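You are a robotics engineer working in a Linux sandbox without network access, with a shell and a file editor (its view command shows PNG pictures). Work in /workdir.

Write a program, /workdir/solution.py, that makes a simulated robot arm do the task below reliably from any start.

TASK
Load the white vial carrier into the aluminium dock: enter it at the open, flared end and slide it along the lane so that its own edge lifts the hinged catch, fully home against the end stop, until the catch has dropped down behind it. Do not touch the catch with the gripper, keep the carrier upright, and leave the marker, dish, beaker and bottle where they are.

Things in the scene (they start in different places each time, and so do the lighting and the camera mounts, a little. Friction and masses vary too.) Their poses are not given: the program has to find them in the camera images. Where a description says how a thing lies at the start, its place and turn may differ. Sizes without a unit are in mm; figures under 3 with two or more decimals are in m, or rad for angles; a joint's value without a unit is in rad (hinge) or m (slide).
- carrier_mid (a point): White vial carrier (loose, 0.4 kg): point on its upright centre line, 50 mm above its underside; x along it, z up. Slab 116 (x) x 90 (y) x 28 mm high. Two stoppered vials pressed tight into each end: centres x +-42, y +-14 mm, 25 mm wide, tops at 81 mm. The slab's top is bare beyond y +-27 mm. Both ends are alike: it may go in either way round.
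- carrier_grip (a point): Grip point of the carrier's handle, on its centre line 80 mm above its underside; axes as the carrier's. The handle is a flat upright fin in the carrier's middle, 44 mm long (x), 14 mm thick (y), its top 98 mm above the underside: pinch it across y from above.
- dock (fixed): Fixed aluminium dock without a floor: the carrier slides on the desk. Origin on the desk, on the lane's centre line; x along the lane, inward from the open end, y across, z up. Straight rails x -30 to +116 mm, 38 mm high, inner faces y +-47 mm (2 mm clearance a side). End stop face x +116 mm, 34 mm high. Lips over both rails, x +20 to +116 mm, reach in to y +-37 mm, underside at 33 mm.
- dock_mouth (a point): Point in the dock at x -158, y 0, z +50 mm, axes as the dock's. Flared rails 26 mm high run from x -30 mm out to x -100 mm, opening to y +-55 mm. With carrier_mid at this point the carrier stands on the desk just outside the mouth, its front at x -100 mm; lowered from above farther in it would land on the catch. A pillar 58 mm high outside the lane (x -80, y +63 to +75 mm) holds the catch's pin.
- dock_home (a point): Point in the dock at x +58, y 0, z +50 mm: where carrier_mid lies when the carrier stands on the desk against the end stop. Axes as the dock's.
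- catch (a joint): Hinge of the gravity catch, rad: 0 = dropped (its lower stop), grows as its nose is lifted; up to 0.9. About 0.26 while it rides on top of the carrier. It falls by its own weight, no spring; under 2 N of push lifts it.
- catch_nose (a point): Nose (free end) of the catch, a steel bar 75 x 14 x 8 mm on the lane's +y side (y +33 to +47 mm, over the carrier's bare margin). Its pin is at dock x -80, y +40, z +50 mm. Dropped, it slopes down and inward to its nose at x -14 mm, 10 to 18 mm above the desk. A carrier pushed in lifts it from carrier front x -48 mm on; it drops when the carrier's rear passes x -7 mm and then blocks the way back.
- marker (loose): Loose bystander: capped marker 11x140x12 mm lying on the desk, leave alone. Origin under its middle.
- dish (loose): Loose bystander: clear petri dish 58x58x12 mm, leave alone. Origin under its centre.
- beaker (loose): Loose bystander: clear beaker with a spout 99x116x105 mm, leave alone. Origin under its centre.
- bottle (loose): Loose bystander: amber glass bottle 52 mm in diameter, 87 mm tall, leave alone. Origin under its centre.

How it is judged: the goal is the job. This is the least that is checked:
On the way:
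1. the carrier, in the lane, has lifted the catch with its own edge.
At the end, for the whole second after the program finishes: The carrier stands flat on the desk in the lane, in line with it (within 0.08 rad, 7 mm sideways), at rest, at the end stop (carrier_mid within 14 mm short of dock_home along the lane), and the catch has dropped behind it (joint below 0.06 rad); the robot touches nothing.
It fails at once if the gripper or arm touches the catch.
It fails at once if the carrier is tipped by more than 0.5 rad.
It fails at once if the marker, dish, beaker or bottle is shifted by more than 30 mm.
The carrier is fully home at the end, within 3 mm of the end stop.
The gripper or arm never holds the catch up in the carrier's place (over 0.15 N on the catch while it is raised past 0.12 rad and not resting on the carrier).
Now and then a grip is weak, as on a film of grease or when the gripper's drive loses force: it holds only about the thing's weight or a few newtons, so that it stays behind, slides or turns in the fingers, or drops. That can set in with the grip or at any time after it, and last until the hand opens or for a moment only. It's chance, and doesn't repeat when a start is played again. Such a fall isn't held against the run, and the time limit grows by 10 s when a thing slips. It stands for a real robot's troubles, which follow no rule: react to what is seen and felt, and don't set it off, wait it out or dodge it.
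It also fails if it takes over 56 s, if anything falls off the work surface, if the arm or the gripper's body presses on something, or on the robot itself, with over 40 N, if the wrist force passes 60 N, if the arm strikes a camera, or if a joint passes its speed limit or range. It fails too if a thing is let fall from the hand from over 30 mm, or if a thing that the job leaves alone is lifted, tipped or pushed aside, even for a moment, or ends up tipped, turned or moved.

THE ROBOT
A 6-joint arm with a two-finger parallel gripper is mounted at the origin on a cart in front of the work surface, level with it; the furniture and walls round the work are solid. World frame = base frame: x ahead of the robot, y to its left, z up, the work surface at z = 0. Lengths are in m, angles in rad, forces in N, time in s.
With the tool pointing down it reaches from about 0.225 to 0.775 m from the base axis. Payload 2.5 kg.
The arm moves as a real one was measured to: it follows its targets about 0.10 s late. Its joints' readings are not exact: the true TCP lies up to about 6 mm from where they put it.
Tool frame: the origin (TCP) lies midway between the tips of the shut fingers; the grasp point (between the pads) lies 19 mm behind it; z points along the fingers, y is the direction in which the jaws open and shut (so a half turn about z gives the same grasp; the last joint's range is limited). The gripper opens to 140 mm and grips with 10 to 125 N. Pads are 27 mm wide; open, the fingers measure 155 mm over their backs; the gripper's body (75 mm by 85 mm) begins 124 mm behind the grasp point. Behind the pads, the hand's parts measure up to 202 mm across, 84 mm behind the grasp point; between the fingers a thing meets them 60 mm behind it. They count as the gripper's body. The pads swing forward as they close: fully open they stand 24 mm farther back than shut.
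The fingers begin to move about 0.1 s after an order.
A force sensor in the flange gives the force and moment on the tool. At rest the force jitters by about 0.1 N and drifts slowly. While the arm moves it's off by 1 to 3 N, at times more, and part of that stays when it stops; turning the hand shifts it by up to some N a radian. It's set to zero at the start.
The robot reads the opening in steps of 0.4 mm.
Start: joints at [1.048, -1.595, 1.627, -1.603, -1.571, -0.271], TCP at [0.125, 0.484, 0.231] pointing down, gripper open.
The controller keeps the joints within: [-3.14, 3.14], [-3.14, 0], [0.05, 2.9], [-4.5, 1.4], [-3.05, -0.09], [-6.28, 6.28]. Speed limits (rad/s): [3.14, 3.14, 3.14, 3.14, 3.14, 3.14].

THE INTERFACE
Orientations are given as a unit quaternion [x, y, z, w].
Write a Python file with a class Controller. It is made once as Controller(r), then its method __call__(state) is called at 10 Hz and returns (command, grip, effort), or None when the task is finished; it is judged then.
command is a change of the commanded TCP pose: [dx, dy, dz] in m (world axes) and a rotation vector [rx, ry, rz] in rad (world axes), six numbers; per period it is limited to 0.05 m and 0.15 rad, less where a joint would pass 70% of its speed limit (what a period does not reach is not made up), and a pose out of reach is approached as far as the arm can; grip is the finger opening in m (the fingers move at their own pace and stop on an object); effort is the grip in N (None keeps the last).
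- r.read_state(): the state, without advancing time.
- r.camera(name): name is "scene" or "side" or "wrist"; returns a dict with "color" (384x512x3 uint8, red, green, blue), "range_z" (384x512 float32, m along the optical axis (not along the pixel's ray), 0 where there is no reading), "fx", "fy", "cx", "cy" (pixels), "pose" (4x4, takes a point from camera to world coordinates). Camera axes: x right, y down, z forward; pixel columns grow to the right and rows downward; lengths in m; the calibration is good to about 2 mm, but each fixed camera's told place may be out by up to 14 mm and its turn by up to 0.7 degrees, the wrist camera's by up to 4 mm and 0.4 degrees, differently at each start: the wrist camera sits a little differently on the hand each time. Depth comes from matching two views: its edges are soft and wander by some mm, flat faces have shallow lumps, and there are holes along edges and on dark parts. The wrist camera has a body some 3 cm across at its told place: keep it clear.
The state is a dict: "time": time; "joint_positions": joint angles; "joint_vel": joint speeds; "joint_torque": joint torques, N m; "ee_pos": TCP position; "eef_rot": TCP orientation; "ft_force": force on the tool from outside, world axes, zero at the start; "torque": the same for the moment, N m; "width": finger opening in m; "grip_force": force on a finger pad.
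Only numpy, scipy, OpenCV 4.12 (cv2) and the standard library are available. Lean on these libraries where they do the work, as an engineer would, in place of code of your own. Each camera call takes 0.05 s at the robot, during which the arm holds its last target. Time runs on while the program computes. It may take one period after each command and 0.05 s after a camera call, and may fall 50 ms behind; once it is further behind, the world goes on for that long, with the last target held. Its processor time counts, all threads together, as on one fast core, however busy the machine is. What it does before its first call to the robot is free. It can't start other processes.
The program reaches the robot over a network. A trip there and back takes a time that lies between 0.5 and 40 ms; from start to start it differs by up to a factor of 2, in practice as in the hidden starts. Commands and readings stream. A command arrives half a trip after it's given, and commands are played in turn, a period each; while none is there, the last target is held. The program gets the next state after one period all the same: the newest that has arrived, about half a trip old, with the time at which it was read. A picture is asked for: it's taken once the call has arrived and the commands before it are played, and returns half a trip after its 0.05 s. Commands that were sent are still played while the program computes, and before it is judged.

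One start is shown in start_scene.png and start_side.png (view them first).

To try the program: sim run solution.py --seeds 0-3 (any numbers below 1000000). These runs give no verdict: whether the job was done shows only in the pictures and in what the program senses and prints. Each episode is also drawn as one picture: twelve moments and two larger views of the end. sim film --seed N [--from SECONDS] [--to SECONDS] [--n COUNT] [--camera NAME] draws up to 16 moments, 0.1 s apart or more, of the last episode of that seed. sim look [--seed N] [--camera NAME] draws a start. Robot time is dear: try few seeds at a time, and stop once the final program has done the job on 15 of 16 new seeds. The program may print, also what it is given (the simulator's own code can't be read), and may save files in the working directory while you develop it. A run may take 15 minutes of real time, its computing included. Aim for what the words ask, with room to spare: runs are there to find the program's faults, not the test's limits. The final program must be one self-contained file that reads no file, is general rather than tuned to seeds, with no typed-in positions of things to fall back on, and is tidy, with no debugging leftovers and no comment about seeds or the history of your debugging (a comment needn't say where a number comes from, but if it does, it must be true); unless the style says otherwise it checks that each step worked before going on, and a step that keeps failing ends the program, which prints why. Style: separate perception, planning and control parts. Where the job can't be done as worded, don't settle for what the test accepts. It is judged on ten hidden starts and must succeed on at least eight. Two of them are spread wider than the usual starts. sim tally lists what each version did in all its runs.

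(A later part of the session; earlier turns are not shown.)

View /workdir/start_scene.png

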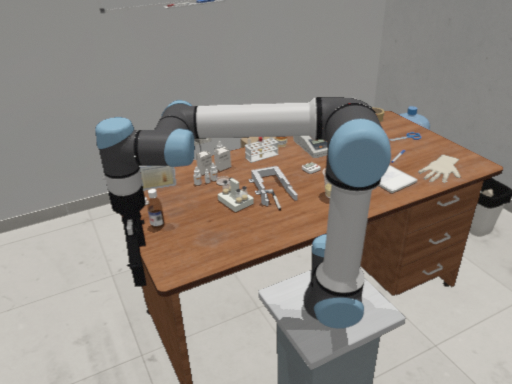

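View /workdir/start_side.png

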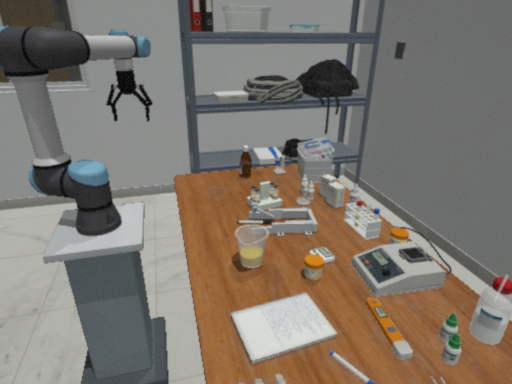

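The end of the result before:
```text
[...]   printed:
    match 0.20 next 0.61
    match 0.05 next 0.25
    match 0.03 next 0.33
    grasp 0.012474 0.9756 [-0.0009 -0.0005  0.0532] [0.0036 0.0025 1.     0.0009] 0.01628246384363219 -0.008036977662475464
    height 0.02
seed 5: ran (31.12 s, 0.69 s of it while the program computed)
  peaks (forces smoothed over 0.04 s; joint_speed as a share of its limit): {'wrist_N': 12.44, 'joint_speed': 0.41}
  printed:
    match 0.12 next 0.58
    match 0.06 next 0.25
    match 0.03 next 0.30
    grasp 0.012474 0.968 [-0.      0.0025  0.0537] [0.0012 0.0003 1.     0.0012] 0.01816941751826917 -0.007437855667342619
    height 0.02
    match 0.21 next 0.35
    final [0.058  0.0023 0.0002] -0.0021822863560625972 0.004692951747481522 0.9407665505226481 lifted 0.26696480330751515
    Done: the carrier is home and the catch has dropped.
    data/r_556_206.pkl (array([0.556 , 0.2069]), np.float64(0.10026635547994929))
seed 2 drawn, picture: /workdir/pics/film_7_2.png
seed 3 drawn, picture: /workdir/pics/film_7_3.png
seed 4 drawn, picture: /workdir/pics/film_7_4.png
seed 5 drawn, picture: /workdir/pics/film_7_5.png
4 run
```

```bash
cd /workdir; sim film --seed 4 --from 18.2 --to 21.2 --n 16 --camera wrist;  sim film --seed 4 --from 18.2 --to 21.2 --n 6 --camera side; ls -t pics | head -3; cp pics/$(ls -t pics | sed -n 2p) m.png
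```

View /workdir/pics/film_7_4.png

View /workdir/m.png

```text
picture: /workdir/pics/part_0_4.png
picture: /workdir/pics/part_1_4.png
part_1_4.png
part_0_4.png
film_7_5.png
```

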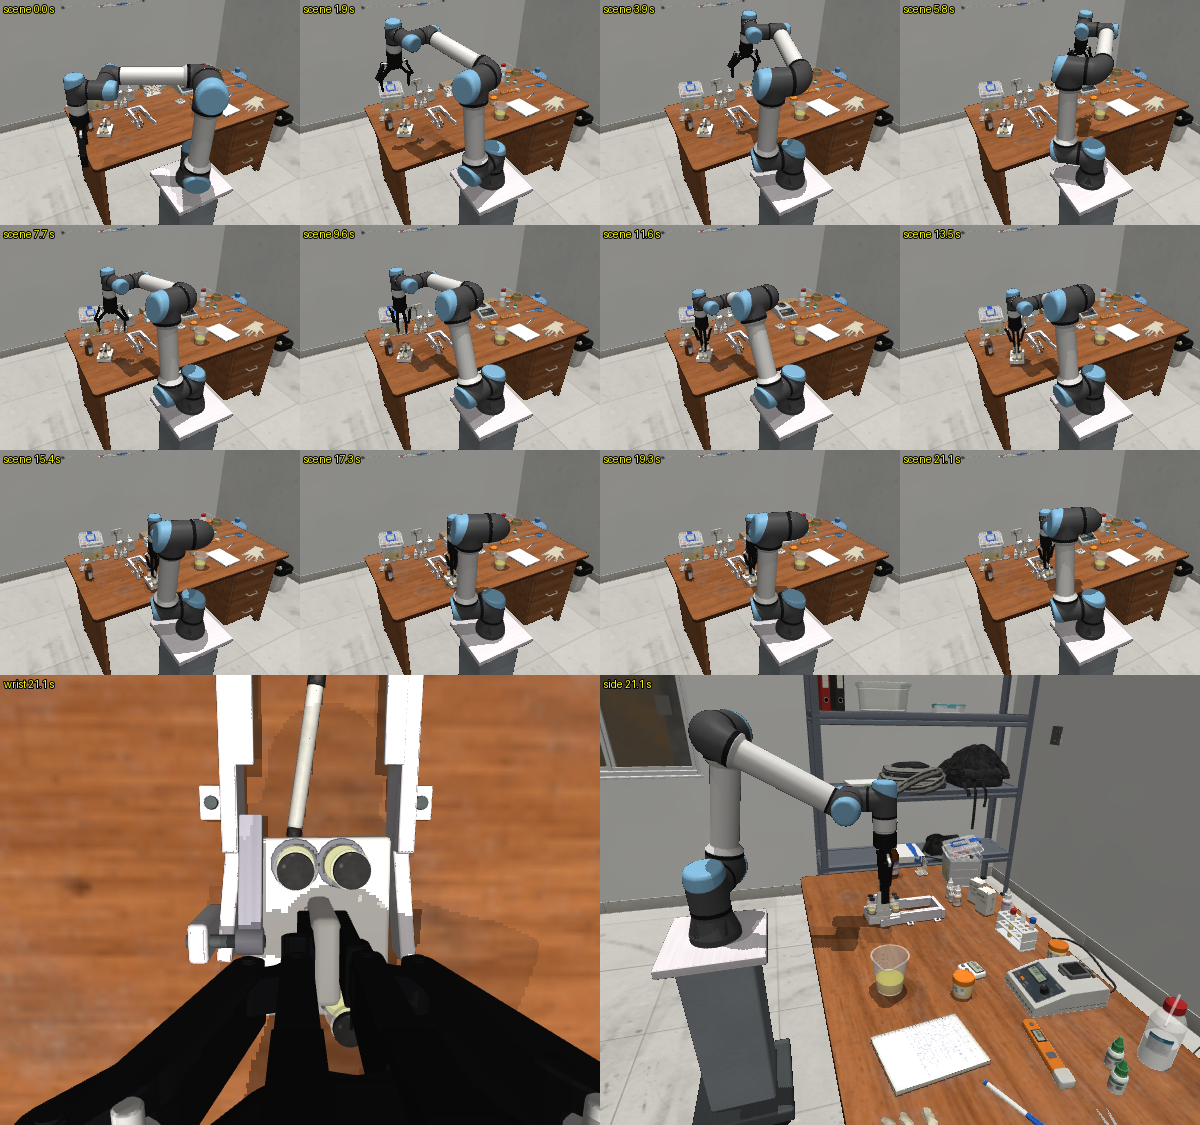

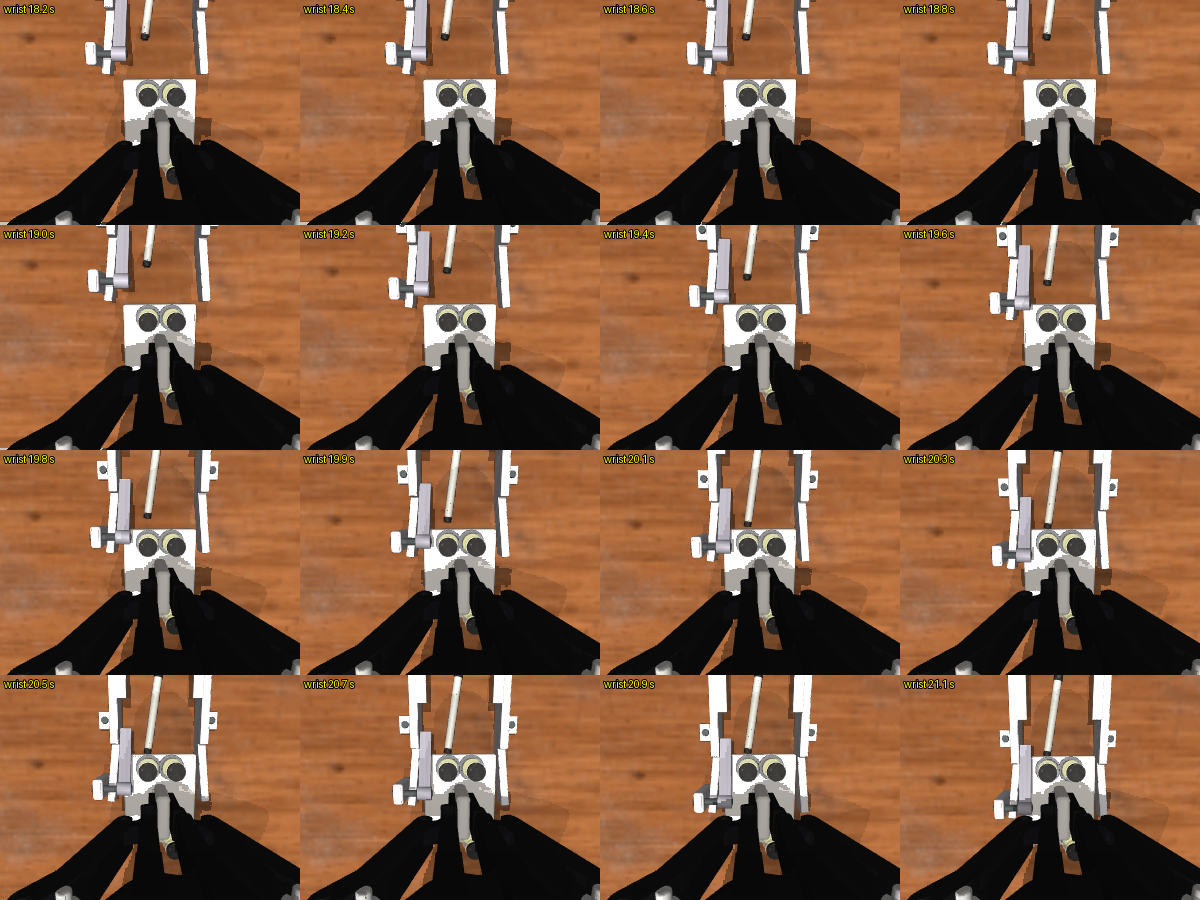

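```bash
cd /workdir; rm -f looks.txt; for s in 0 $(seq 6 40); do echo $s $(sim look --seed $s | cut -d' ' -f2) >> looks.txt; done; python3 -c "
import cv2,numpy as np
ims=[]
for l in open('looks.txt'):
    s,f=l.split();i=cv2.resize(cv2.imread(f)[150:270,150:360],None,fx=2.3,fy=2.3,interpolation=cv2.INTER_CUBIC);cv2.putText(i,s,(400,260),0,1,(0,255,0),2);ims.append(i)
r=[np.hstack(ims[i:i+3]) for i in range(0,36,3)]
cv2.imwrite('m.png',np.vstack(r[:6]));cv2.imwrite('m2.png',np.vstack(r[6:]))"
```

View /workdir/m.png

View /workdir/m2.png

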